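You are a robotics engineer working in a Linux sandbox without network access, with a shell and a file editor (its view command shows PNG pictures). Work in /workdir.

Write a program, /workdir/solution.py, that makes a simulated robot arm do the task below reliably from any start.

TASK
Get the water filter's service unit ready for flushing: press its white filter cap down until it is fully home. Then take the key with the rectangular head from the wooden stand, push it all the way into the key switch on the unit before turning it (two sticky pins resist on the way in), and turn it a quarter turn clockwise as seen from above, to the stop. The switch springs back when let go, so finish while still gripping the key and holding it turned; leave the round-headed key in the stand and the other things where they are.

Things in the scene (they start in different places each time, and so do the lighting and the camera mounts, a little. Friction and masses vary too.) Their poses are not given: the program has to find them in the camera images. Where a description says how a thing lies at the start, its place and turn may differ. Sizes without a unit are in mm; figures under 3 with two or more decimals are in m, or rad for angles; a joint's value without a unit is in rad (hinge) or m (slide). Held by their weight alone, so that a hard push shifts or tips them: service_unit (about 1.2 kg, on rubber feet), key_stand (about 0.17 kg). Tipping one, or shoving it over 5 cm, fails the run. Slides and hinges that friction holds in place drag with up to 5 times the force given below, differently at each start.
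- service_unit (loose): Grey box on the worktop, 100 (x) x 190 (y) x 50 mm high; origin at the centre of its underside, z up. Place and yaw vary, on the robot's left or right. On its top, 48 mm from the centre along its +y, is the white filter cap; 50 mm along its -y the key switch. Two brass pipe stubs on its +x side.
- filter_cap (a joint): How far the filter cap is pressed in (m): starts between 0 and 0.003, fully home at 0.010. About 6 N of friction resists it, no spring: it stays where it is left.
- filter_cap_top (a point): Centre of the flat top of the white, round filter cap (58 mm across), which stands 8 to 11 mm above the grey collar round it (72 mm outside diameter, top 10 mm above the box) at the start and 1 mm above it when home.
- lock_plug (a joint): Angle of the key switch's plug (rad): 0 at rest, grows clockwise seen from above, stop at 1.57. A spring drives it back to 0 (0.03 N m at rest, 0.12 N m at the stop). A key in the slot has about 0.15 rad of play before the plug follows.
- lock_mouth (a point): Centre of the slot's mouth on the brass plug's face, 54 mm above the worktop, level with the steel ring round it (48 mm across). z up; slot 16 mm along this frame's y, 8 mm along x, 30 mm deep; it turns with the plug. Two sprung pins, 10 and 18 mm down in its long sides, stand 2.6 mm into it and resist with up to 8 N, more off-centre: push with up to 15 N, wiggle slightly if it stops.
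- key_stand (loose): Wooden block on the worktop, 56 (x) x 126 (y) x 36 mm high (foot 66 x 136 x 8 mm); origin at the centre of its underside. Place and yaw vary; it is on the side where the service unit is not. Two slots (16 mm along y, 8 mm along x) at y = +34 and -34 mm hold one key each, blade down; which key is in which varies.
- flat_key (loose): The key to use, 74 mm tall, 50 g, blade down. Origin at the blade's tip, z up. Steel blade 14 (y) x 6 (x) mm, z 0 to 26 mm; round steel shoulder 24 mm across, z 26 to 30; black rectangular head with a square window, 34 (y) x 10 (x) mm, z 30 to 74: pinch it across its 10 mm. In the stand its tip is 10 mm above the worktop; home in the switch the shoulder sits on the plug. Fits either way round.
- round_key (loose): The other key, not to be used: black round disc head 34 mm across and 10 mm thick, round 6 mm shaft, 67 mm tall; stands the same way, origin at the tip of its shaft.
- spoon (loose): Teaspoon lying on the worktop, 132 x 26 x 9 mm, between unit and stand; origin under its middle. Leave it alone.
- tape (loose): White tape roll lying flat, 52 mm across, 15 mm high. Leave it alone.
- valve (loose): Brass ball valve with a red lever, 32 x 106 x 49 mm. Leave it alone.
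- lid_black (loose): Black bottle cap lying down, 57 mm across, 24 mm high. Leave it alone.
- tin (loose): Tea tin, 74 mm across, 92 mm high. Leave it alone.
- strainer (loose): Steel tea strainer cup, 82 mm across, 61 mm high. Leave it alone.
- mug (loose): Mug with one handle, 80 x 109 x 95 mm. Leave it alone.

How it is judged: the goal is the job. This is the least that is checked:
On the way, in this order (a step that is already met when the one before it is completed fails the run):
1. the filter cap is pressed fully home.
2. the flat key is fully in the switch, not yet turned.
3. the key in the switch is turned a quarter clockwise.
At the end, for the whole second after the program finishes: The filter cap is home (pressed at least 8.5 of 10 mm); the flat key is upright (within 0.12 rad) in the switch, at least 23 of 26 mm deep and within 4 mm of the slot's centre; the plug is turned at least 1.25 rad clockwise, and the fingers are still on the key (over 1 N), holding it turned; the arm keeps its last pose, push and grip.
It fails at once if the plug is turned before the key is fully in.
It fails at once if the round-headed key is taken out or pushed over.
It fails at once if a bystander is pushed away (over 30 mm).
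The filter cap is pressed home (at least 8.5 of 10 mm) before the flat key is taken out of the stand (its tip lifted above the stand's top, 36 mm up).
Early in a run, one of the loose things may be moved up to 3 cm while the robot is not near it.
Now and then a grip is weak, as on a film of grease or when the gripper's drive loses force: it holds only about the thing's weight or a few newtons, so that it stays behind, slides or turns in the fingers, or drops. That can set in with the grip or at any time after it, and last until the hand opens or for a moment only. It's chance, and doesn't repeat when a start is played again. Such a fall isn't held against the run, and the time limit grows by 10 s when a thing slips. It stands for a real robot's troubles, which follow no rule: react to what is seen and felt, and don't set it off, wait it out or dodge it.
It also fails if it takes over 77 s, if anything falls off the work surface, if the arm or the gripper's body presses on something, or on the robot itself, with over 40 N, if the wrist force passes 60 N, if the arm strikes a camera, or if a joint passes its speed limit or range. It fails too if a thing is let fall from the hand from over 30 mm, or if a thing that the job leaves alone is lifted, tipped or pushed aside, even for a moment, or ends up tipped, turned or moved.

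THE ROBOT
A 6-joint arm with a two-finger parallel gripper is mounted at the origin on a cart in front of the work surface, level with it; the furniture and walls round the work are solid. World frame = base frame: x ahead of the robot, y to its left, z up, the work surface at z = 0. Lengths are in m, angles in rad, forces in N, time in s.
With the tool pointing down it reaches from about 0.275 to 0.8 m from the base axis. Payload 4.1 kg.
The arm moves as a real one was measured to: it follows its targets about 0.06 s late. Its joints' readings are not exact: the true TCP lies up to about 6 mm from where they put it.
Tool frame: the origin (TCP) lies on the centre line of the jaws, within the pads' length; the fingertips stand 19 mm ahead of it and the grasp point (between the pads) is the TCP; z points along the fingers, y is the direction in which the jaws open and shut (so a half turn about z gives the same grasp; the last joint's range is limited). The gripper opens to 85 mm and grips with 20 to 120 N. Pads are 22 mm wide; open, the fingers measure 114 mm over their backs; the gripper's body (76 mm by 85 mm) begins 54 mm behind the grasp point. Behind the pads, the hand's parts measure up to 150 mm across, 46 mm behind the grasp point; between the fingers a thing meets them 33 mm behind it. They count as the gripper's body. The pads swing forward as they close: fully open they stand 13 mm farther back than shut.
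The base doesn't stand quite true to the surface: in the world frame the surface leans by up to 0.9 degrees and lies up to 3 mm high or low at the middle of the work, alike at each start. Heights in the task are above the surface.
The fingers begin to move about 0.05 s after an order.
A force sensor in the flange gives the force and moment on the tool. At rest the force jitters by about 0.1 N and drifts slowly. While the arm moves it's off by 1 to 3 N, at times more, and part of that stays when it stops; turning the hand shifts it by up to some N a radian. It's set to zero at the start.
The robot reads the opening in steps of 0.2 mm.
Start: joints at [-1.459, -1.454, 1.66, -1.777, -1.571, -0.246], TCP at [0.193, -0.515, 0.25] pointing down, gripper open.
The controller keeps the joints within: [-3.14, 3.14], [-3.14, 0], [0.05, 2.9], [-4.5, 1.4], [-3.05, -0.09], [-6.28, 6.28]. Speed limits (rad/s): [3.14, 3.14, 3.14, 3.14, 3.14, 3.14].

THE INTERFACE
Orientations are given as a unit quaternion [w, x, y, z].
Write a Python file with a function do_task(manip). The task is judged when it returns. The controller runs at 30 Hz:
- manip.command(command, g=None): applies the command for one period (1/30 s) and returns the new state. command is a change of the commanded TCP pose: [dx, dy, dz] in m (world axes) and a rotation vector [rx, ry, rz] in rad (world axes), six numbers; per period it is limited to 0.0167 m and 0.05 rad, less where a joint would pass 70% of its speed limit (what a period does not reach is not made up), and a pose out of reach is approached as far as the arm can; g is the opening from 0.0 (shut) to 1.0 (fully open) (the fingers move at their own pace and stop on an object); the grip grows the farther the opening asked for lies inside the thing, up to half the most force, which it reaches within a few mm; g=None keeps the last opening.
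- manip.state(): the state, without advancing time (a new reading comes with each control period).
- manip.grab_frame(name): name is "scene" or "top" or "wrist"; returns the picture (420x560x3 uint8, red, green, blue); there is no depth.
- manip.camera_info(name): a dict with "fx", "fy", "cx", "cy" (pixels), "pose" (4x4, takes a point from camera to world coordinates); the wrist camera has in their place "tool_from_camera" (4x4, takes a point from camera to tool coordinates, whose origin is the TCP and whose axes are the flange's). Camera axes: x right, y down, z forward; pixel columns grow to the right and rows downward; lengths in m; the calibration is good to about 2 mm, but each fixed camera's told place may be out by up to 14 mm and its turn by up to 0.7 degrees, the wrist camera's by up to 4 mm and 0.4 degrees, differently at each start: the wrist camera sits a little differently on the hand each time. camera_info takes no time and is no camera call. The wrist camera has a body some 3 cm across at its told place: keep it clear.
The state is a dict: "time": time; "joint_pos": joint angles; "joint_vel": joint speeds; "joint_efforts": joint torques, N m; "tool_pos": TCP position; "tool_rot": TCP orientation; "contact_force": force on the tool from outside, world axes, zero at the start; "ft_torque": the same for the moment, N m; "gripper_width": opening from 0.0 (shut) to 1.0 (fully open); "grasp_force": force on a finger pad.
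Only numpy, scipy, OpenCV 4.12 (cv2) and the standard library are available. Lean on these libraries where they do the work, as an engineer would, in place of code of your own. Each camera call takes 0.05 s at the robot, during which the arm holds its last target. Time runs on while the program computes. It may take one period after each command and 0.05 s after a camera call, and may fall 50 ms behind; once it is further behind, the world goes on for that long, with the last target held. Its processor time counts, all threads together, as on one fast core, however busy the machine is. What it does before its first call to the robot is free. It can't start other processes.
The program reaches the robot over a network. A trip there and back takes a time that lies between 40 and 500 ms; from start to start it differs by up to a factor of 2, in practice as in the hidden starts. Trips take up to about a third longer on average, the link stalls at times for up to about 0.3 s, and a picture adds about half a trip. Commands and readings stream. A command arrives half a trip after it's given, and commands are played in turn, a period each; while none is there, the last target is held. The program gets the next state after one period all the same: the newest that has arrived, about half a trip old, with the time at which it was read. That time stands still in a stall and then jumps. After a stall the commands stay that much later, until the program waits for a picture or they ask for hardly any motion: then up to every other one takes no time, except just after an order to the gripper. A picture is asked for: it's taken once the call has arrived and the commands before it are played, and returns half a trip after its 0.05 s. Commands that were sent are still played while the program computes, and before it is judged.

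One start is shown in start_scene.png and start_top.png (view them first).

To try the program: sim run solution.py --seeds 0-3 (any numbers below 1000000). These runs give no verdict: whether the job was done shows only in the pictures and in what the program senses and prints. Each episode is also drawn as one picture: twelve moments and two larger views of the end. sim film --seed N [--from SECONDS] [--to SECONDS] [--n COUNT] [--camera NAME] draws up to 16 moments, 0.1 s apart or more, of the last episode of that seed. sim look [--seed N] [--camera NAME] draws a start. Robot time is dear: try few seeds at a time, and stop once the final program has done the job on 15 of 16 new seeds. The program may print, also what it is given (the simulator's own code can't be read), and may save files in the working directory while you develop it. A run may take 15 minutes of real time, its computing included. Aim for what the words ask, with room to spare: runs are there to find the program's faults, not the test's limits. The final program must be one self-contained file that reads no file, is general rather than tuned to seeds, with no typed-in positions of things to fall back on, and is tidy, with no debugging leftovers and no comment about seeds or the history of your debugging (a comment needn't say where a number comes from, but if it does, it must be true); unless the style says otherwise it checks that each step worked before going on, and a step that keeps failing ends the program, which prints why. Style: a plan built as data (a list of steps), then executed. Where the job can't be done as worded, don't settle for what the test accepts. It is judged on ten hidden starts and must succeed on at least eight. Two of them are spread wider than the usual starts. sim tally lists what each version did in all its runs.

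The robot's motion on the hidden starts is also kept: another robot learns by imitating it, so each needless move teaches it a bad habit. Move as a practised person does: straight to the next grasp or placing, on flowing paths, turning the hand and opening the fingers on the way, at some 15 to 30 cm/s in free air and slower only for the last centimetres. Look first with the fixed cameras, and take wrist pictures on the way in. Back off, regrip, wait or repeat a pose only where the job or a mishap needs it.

View /workdir/start_scene.png

View /workdir/start_top.png

```bash
cd /workdir; ls -la; sim --help; for c in run film look tally; do sim $c --help; done; nproc; python3 -c "import cv2,scipy,numpy;print(cv2.__version__,scipy.__version__,numpy.__version__)"
```

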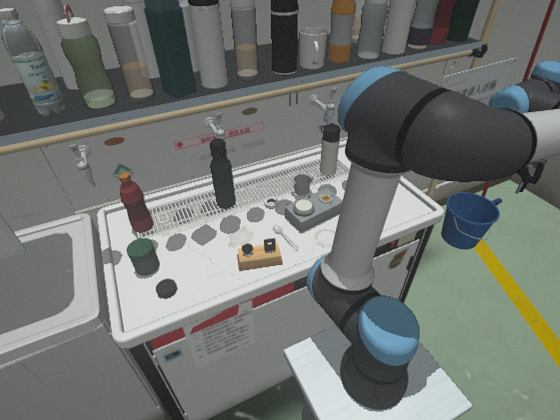

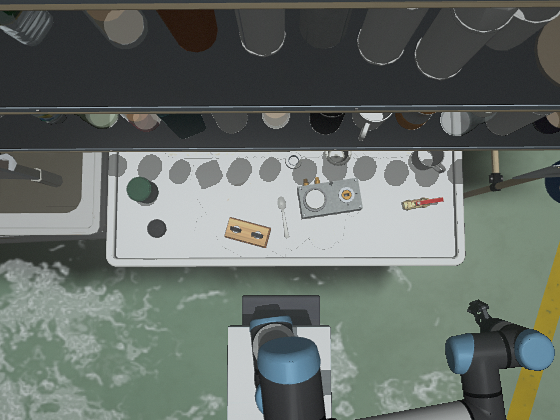

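```text
total 720
drwxr-xr-x  3 agent agent   4096 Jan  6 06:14 .
drwxr-xr-x 23 root  root    4096 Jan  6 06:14 ..
drwxr-xr-x  2 agent agent   4096 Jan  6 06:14 pics
-rw-r--r--  1 agent agent 401524 Jan  1  1970 start_scene.png
-rw-r--r--  1 agent agent 318934 Jan  1  1970 start_top.png
usage: sim [-h] {run,look,film,tally} ...

positional arguments:
  {run,look,film,tally}

options:
  -h, --help            show this help message and exit
usage: sim run [-h] [--seeds SEEDS] [--film] program

positional arguments:
  program

options:
  -h, --help     show this help message and exit
  --seeds SEEDS
  --film
usage: sim film [-h] [--seed SEED] [--from START] [--to STOP] [--n N]
                [--camera CAMERA]

options:
  -h, --help       show this help message and exit
  --seed SEED
  --from START
  --to STOP
  --n N
  --camera CAMERA
usage: sim look [-h] [--seed SEED] [--camera CAMERA]

options:
  -h, --help       show this help message and exit
  --seed SEED
  --camera CAMERA
usage: sim tally [-h] [program]

positional arguments:
  program

options:
  -h, --help  show this help message and exit
4
4.12.0 1.16.1 2.3.5
```

```bash
cd /workdir; mkdir -p d; cat > probe.py <<'E'
import numpy as np, cv2, pickle, time, os
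def do_task(m):
    out={}
    s=m.state(); print(s)
    for n in ("top","scene","wrist"):
        out[n]=(m.grab_frame(n),m.camera_info(n)); print(n,m.camera_info(n),m.state()["time"])
    k=len([f for f in os.listdir("/workdir/d") if f.startswith("p0_")])
    pickle.dump(out,open(f"/workdir/d/p0_{k}.pk","wb"))
E
sim run probe.py --seeds 0; sim look --seed 1; sim look --seed 2 --camera top; ls -la pics d
```

```text
seed 0: ran (1.63 s)
  peaks (forces smoothed over 0.04 s; joint_speed as a share of its limit): {'wrist_N': 0.02, 'joint_speed': 0.0}
  printed:
    {'time': 0.0, 'joint_pos': array([-1.459116, -1.453512,  1.660032, -1.777296, -1.5708  , -0.246156]), 'joint_vel': array([ 0.00184022, -0.00078952, -0.0032988 , -0.00173552, -0.0030901 ,
           -0.00024517]), 'joint_efforts': array([-4.31963180e-01, -2.76667279e+01, -2.27130145e+01, -2.53623472e+00,
           -1.86257773e-02,  1.84301237e-03]), 'tool_pos': array([ 0.19261044, -0.51513973,  0.25029665]), 'tool_rot': array([-6.44473086e-06,  8.21659429e-01, -5.69978756e-01, -8.07051428e-06]), 'contact_force': array([0., 0., 0.]), 'ft_torque': array([-9.06042205e-05, -1.27483033e-03,  7.71158123e-04]), 'grasp_force': 0.0, 'gripper_width': 1.0001405152224825}
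    top {'fx': 489.45742153373556, 'fy': 489.45742153373556, 'cx': 281.5845398919661, 'cy': 201.54399676289557, 'pose': array([[-0.00298181, -0.99493929,  0.10043362,  0.41091133],
           [-0.99996661,  0.00373085,  0.0072711 , -0.02016847],
           [-0.00760901, -0.10040858, -0.99491719,  1.52582807],
           [ 0.        ,  0.        ,  0.        ,  1.        ]])} 0.0917
    scene {'fx': 346.27153577205223, 'fy': 346.27153577205223, 'cx': 278.23873334112653, 'cy': 208.8127153982365, 'pose': array([[-0.47003302, -0.5731101 ,  0.67127771, -0.25514138],
           [-0.88185195,  0.33722994, -0.32956502,  0.33438733],
           [-0.0374979 , -0.74687401, -0.66390747,  0.83145661],
           [ 0.        ,  0.        ,  0.        ,  1.        ]])} 0.2
    wrist {'fx': 352.24505755080116, 'fy': 352.24505755080116, 'cx': 278.9940343195343, 'cy': 206.99601797198062, 'tool_from_camera': array([[-9.74869511e-04, -9.63357968e-01, -2.68217215e-01,
             6.75516241e-02],
           [ 9.99999435e-01, -8.25619807e-04, -6.69239444e-04,
             9.88360836e-03],
           [ 4.23271705e-04, -2.68217716e-01,  9.63358229e-01,
            -1.22423445e-01],
           [ 0.00000000e+00,  0.00000000e+00,  0.00000000e+00,
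             1.00000000e+00]])} 0.3167
1 run
picture: /workdir/pics/look_1.png
picture: /workdir/pics/look_2.png
d:
total 2080
drwxr-xr-x 2 agent agent    4096 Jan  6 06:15 .
drwxr-xr-x 4 agent agent    4096 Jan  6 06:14 ..
-rw-r--r-- 1 agent agent 2117794 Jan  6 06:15 p0_0.pk

pics:
total 724
drwxr-xr-x 2 agent agent   4096 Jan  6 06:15 .
drwxr-xr-x 4 agent agent   4096 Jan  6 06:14 ..
-rw-r--r-- 1 agent agent 405494 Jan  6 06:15 look_1.png
-rw-r--r-- 1 agent agent 323637 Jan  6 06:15 look_2.png
```

```bash
cd /workdir; sim run probe.py --seeds 1-11 | grep -E "^seed|run"; cat > v.py <<'E'
import pickle,cv2,numpy as np
D=[pickle.load(open(f"d/p0_{k}.pk","rb")) for k in range(12)]
t=[cv2.resize(d["top"][0][130:280,95:480],None,fx=1.7,fy=1.7,interpolation=cv2.INTER_CUBIC) for d in D]
cv2.imwrite("pics/tops.png",np.vstack([np.hstack(t[i:i+3]) for i in range(0,12,3)])[...,::-1])
t=[cv2.resize(d["scene"][0][110:330,80:450],None,fx=1.7,fy=1.7,interpolation=cv2.INTER_CUBIC) for d in D]
cv2.imwrite("pics/scenes.png",np.vstack([np.hstack(t[i:i+3]) for i in range(0,12,3)])[...,::-1])
cv2.imwrite("pics/w.png",D[0]["wrist"][0][...,::-1])
for d in D: print(d["top"][1]["pose"][:3,3],d["scene"][1]["pose"][:3,3],d["wrist"][1]["tool_from_camera"][:3,3],d["top"][1]["fx"],d["wrist"][1]["fx"])
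E
python3 v.py
```

View /workdir/pics/tops.png

View /workdir/pics/scenes.png

View /workdir/pics/w.png

```text
seed 1: ran (1.67 s)
seed 2: ran (1.63 s)
seed 3: ran (1.65 s)
seed 4: ran (1.7 s)
seed 5: ran (1.67 s)
seed 6: ran (1.7 s)
seed 7: ran (1.71 s)
seed 8: ran (1.63 s)
seed 9: ran (1.65 s)
seed 10: ran (1.63 s)
seed 11: ran (1.71 s)
11 run
[ 0.41091133 -0.02016847  1.52582807] [-0.25514138  0.33438733  0.83145661] [ 0.06755162  0.00988361 -0.12242344] 489.45742153373556 352.24505755080116
[ 0.40090768 -0.02774633  1.5148222 ] [-0.23545909  0.35514977  0.82684624] [ 0.06755207  0.00987885 -0.12242158] 489.45742153373556 352.24505755080116
[ 0.3937978  -0.03941748  1.55245892] [-0.26237671  0.34052768  0.83209356] [ 0.06755186  0.00987541 -0.12242045] 489.45742153373556 352.24505755080116
[ 0.40818733 -0.03928864  1.5458393 ] [-0.25027263  0.35396835  0.83717815] [ 0.06755298  0.00988141 -0.12242215] 489.45742153373556 352.24505755080116
[ 0.40481047 -0.0306425   1.50793903] [-0.24483175  0.36219688  0.85562348] [ 0.06755166  0.00987784 -0.12242138] 489.45742153373556 352.24505755080116
[ 0.38140545 -0.03218152  1.54004255] [-0.24440152  0.36712002  0.82978587] [ 0.06755188  0.00987858 -0.12242156] 489.45742153373556 352.24505755080116
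[ 0.38557921 -0.04896404  1.54656481] [-0.23578823  0.36878943  0.85616629] [ 0.06755265  0.00987968 -0.12242166] 489.45742153373556 352.24505755080116
[ 0.40022887 -0.02303856  1.51364751] [-0.27112773  0.34772977  0.82332327] [ 0.06755395  0.00987452 -0.12241936] 489.45742153373556 352.24505755080116
[ 0.38010331 -0.02954266  1.53976025] [-0.26556572  0.35850869  0.84635401] [ 0.06755354  0.00987514 -0.12241973] 489.45742153373556 352.24505755080116
[ 0.39455497 -0.0407322   1.54664383] [-0.26837897  0.36282368  0.82830173] [ 0.06755023  0.0098811  -0.12242307] 489.45742153373556 352.24505755080116
[ 0.38404695 -0.03252644  1.54240311] [-0.26346627  0.37093429  0.8284588 ] [ 0.06754586  0.0098763  -0.12242304] 489.45742153373556 352.24505755080116
[ 0.3782149  -0.03361506  1.51574124] [-0.26945189  0.36014157  0.84634802] [ 0.06755235  0.00987125 -0.12241882] 489.45742153373556 352.24505755080116
```

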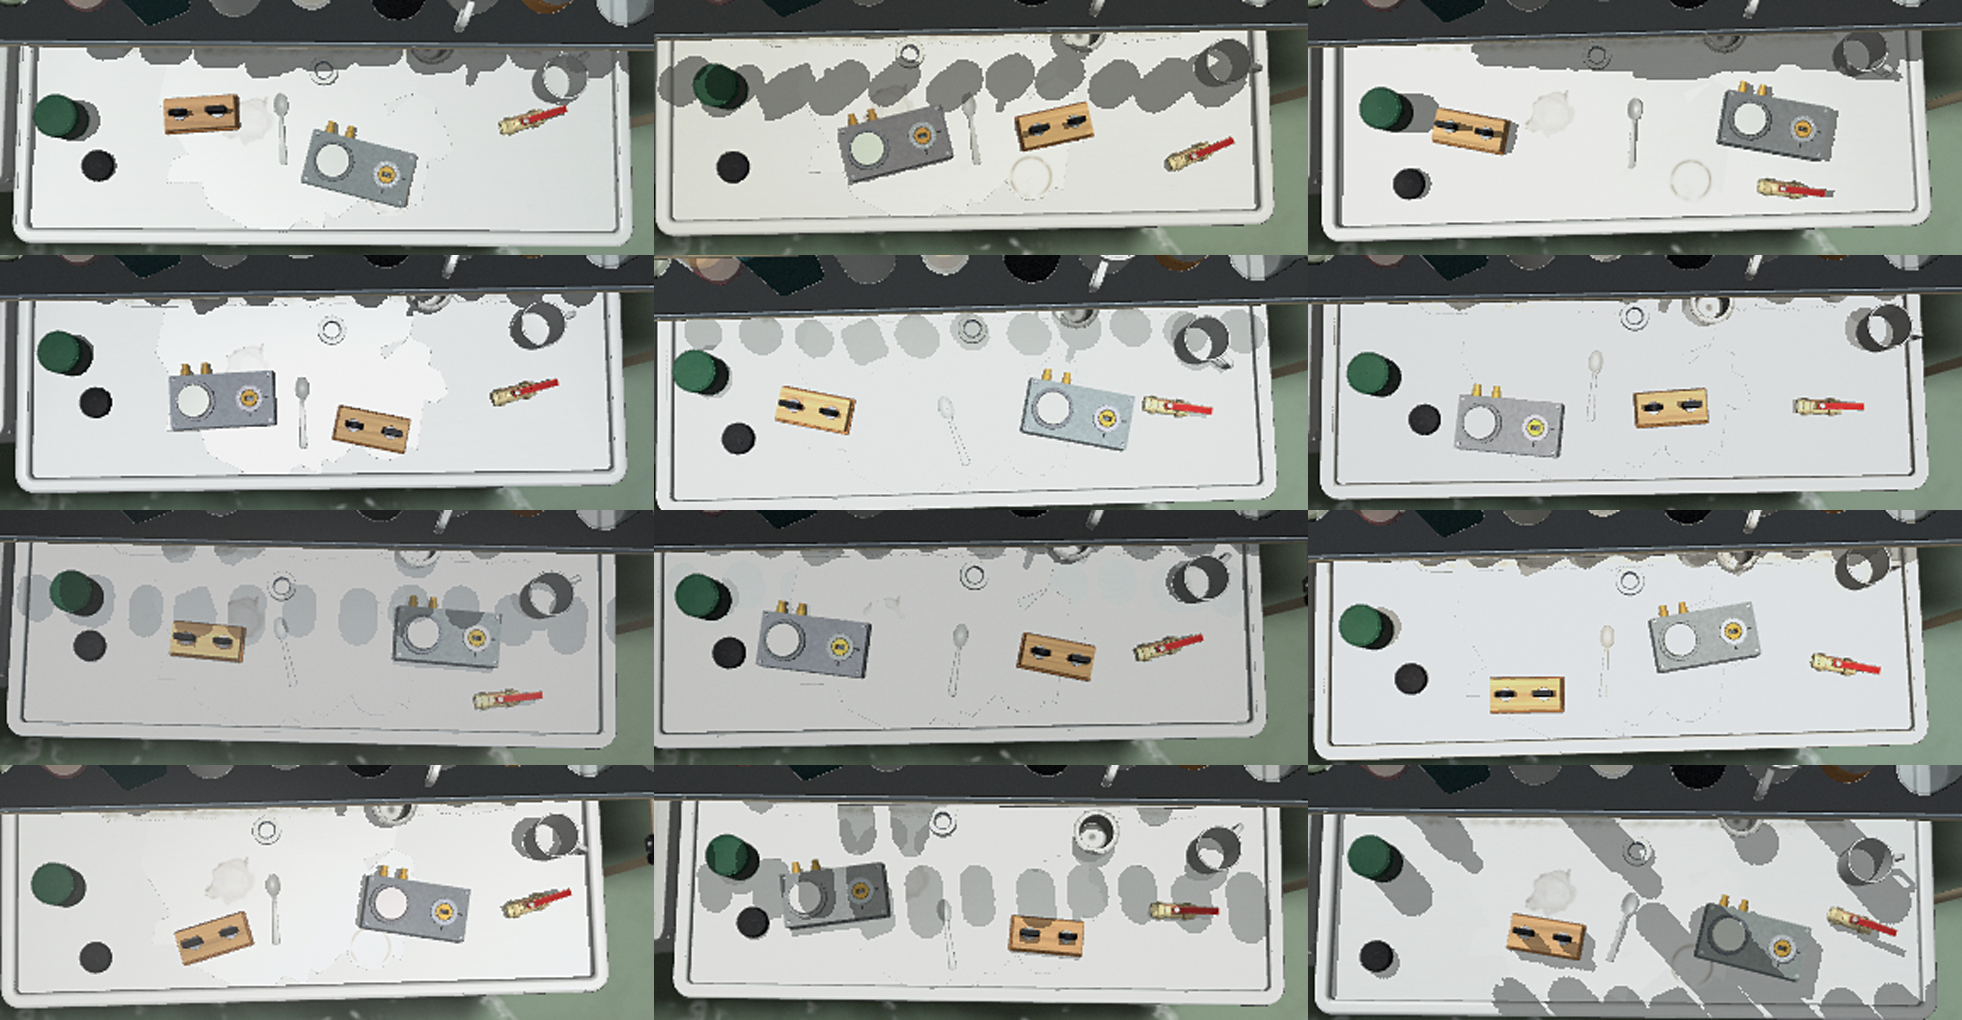

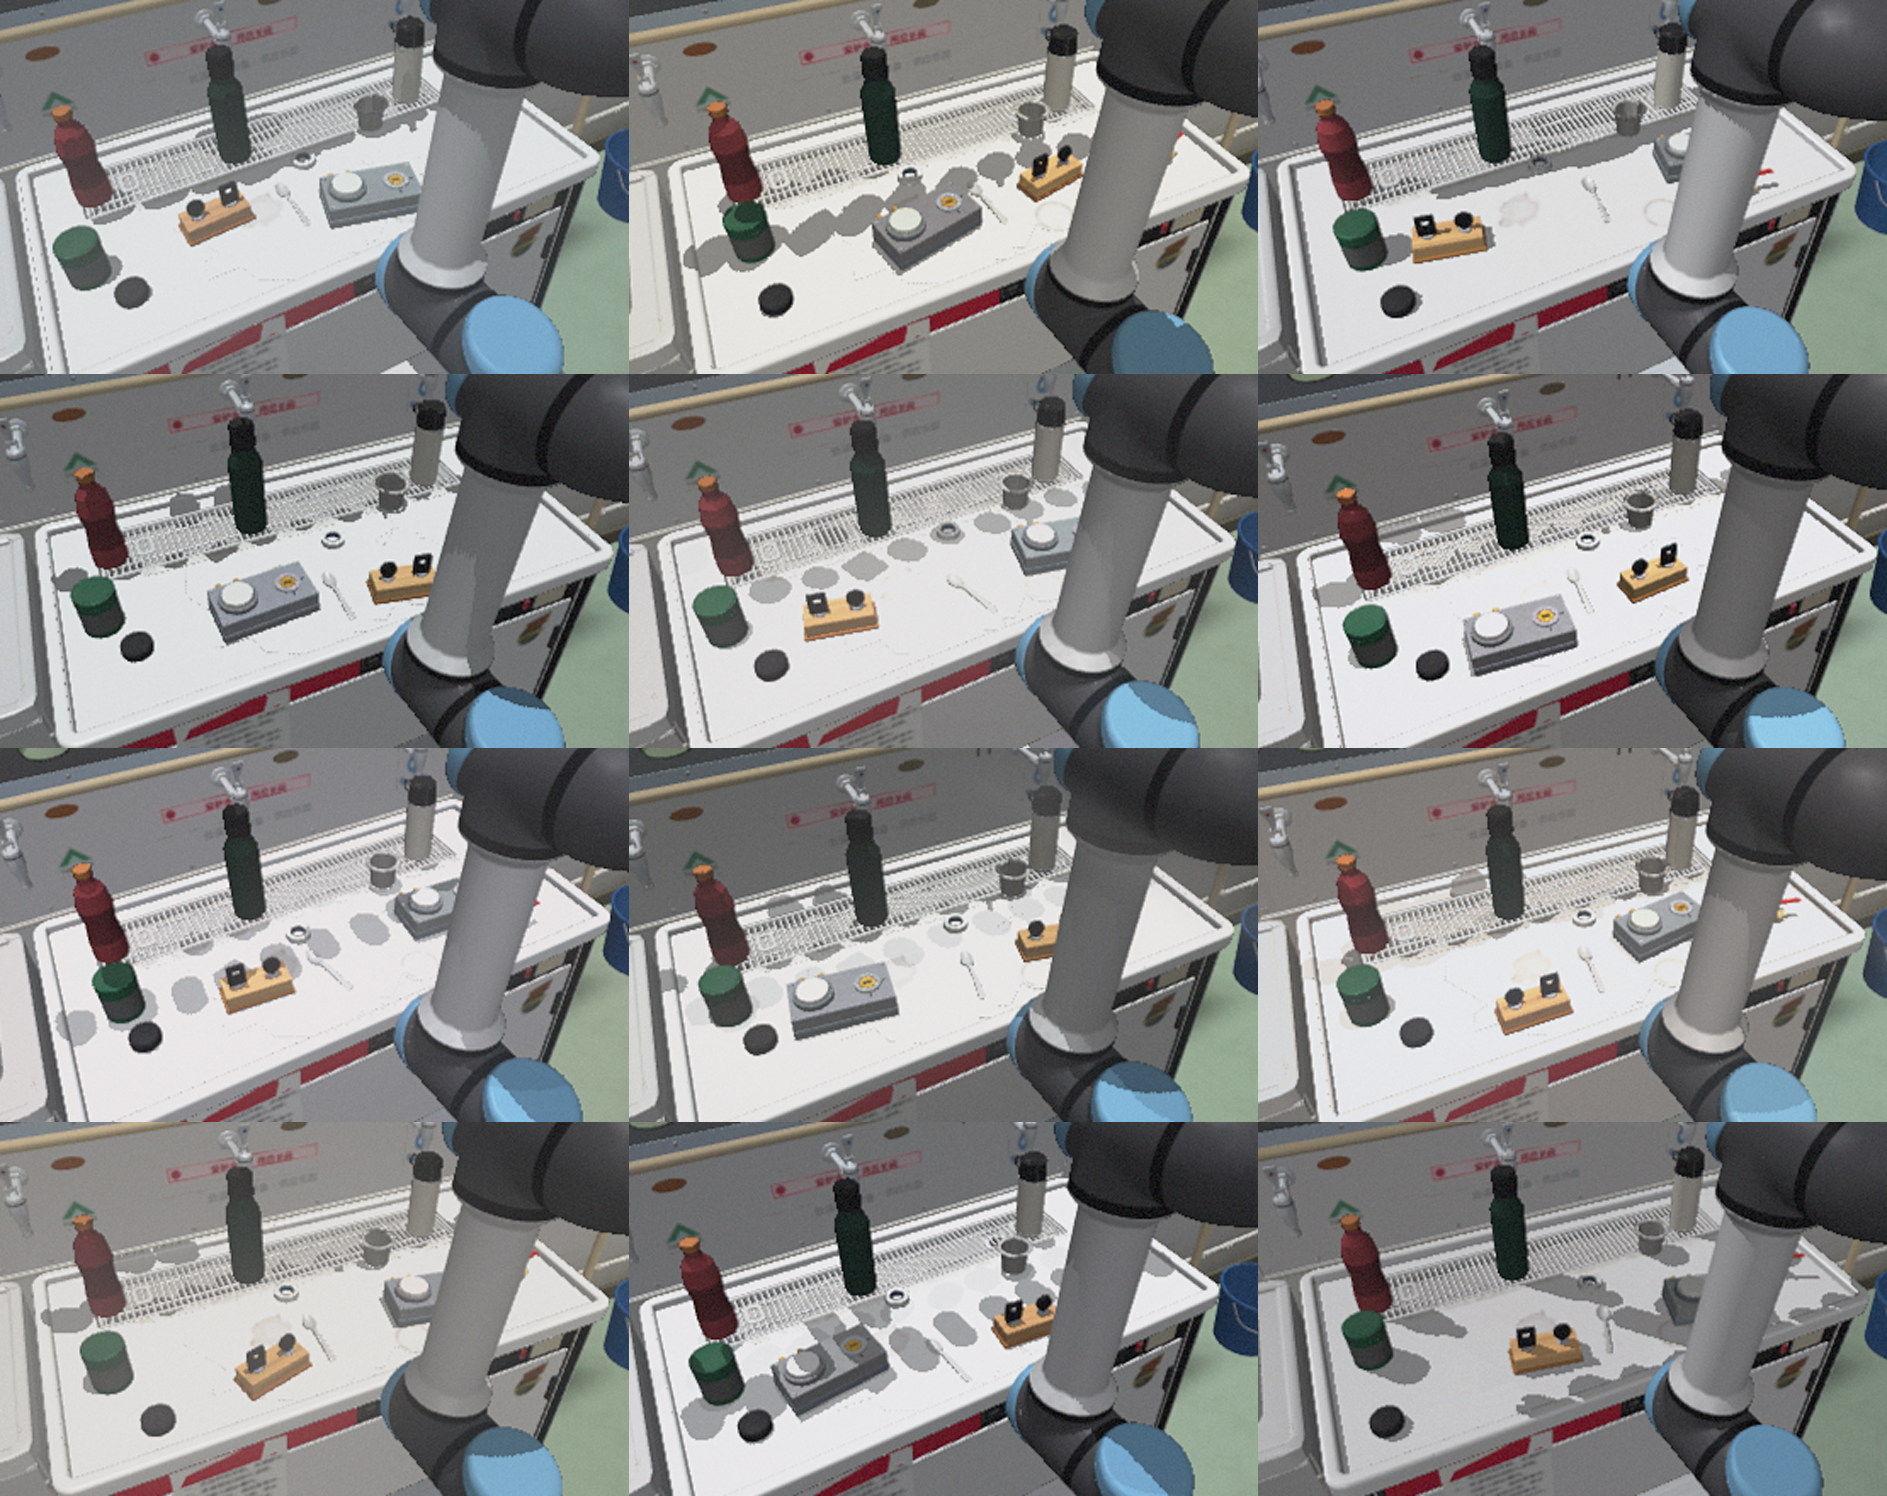

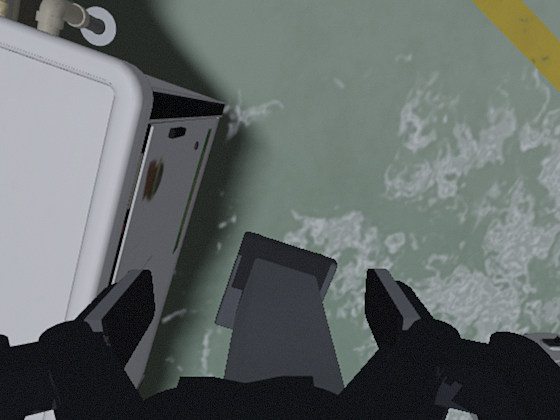

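```bash
cd /workdir; cat > v2.py <<'E'
import pickle,cv2,numpy as np
D=[pickle.load(open(f"d/p0_{k}.pk","rb")) for k in range(12)]
a=cv2.resize(D[0]["scene"][0],None,fx=2,fy=2,interpolation=cv2.INTER_CUBIC);b=cv2.resize(D[0]["top"][0],None,fx=2,fy=2,interpolation=cv2.INTER_CUBIC)
cv2.imwrite("pics/a.png",np.vstack([a,b])[...,::-1])
t=[(255*(d["wrist"][0][230:]/255.)**.6).astype(np.uint8) for d in D]
cv2.imwrite("pics/w.png",np.vstack([np.hstack(t[i:i+3]) for i in range(0,12,3)])[...,::-1])
E
python3 v2.py
```

View /workdir/pics/a.png

View /workdir/pics/w.png

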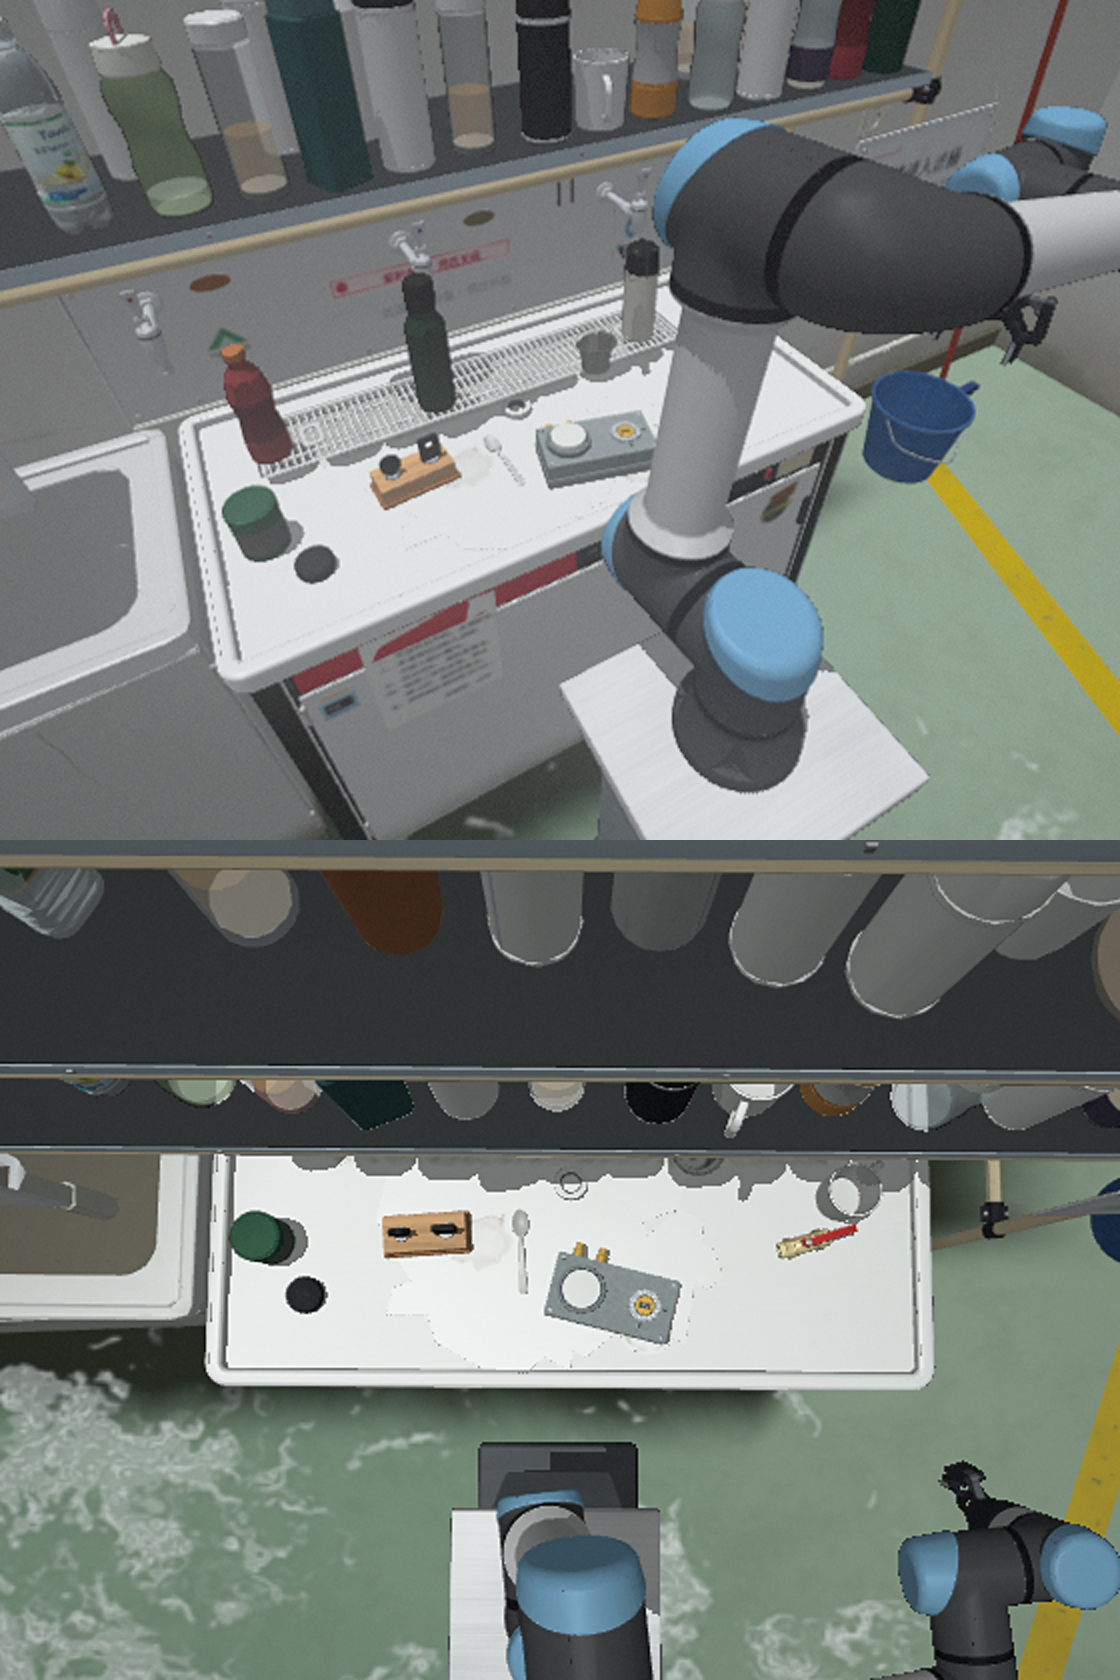

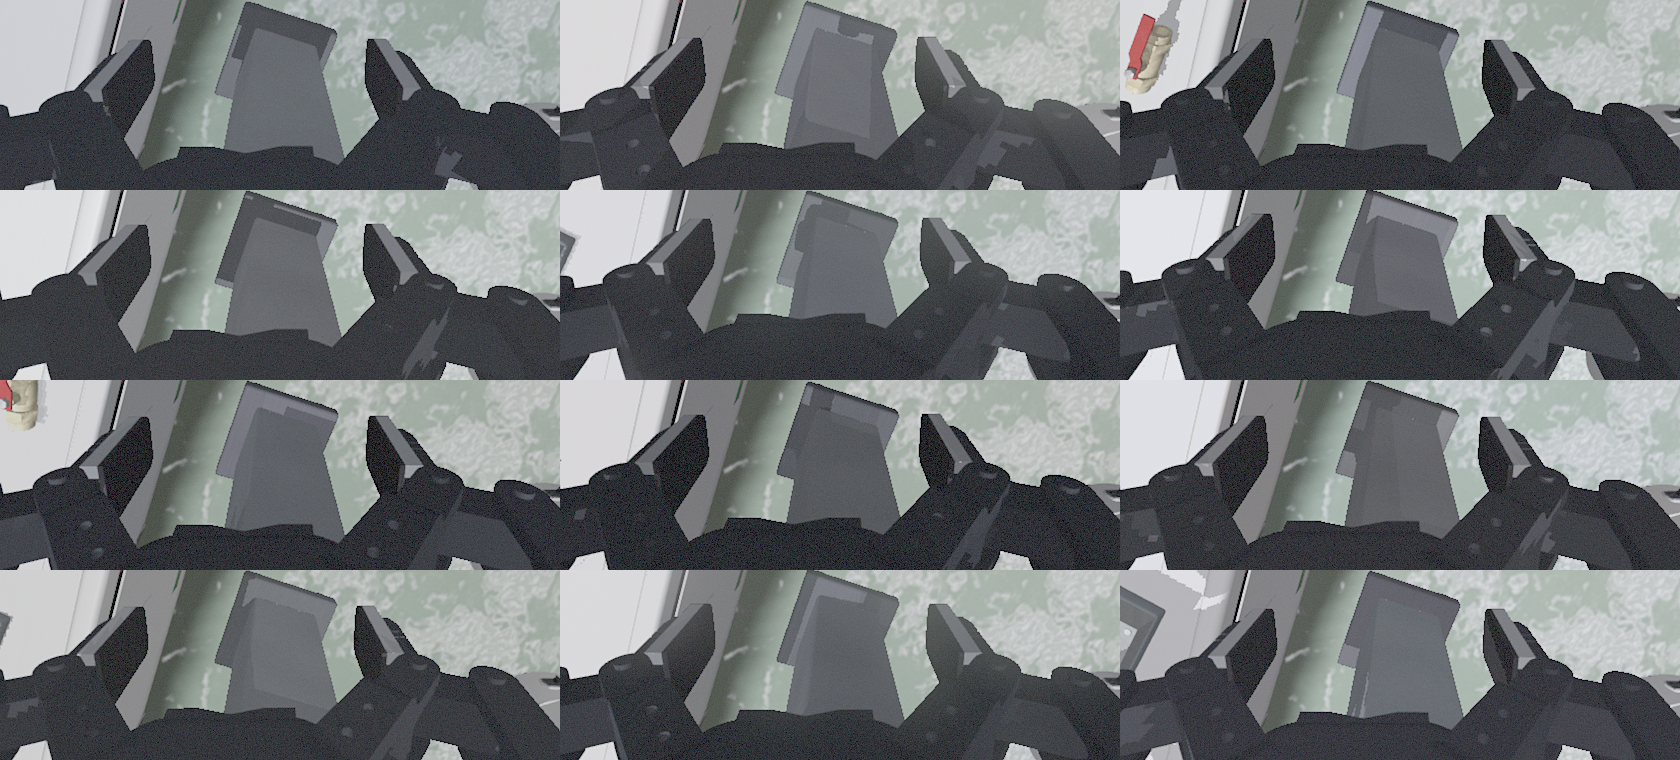

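```bash
cd /workdir; cat > v3.py <<'E'
import pickle,cv2,numpy as np
d=pickle.load(open("d/p0_0.pk","rb"))
def ray(n,u,v):
    i=d[n][1];return i["pose"][:3,3],i["pose"][:3,:3]@np.array([(u-i["cx"])/i["fx"],(v-i["cy"])/i["fy"],1])
o,a=ray("top",100,156);_,b=ray("top",450,157);n=np.cross(a,b)
for uv in[(250,87),(100,122),(250,98)]:
    p,r=ray("scene",*uv);print(p+r*((o-p)@n)/(r@n))
for uv in[(214,221),(192,217),(306,227),(308,227),(103,270),(467,274)]:
    p,r=ray("top",*uv);print(p+r*(.04-p[2])/r[2])
for uv in[(216,204),(136,228),(320,168)]:
    p,r=ray("scene",*uv);print(p+r*(.0-p[2])/r[2])
E
python3 v3.py; python3 - <<'E'
import pickle,cv2,numpy as np
D=[pickle.load(open(f"/workdir/d/p0_{k}.pk","rb")) for k in range(12)]
t=[]
for d in D:
    f=d["top"][0][130:280,95:480].astype(np.float32)
    o=(f[...,0]-f[...,2])/(f[...,0]+f[...,2]+20)
    t.append(cv2.resize(np.clip(o*500,0,255).astype(np.uint8),None,fx=1.7,fy=1.7))
cv2.imwrite("/workdir/pics/a.png",np.vstack([np.hstack(t[i:i+3]) for i in range(0,12,3)]))
E
```

View /workdir/pics/a.png

```text
[ 0.6205371  -0.0272173   0.44887343]
[0.62293485 0.36746215 0.45148223]
[ 0.62720119 -0.0268126   0.41466037]
[0.50218271 0.19647667 0.04      ]
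[0.51461023 0.26368772 0.04      ]
[ 0.48299522 -0.08315851  0.04      ]
[ 0.48297488 -0.08922434  0.04      ]
[0.35534084 0.53011189 0.04      ]
[ 0.34051263 -0.56449141  0.04      ]
[0.72664338 0.10845968 0.        ]
[0.7483074  0.39628841 0.        ]
[ 0.72206117 -0.34703052  0.        ]
```

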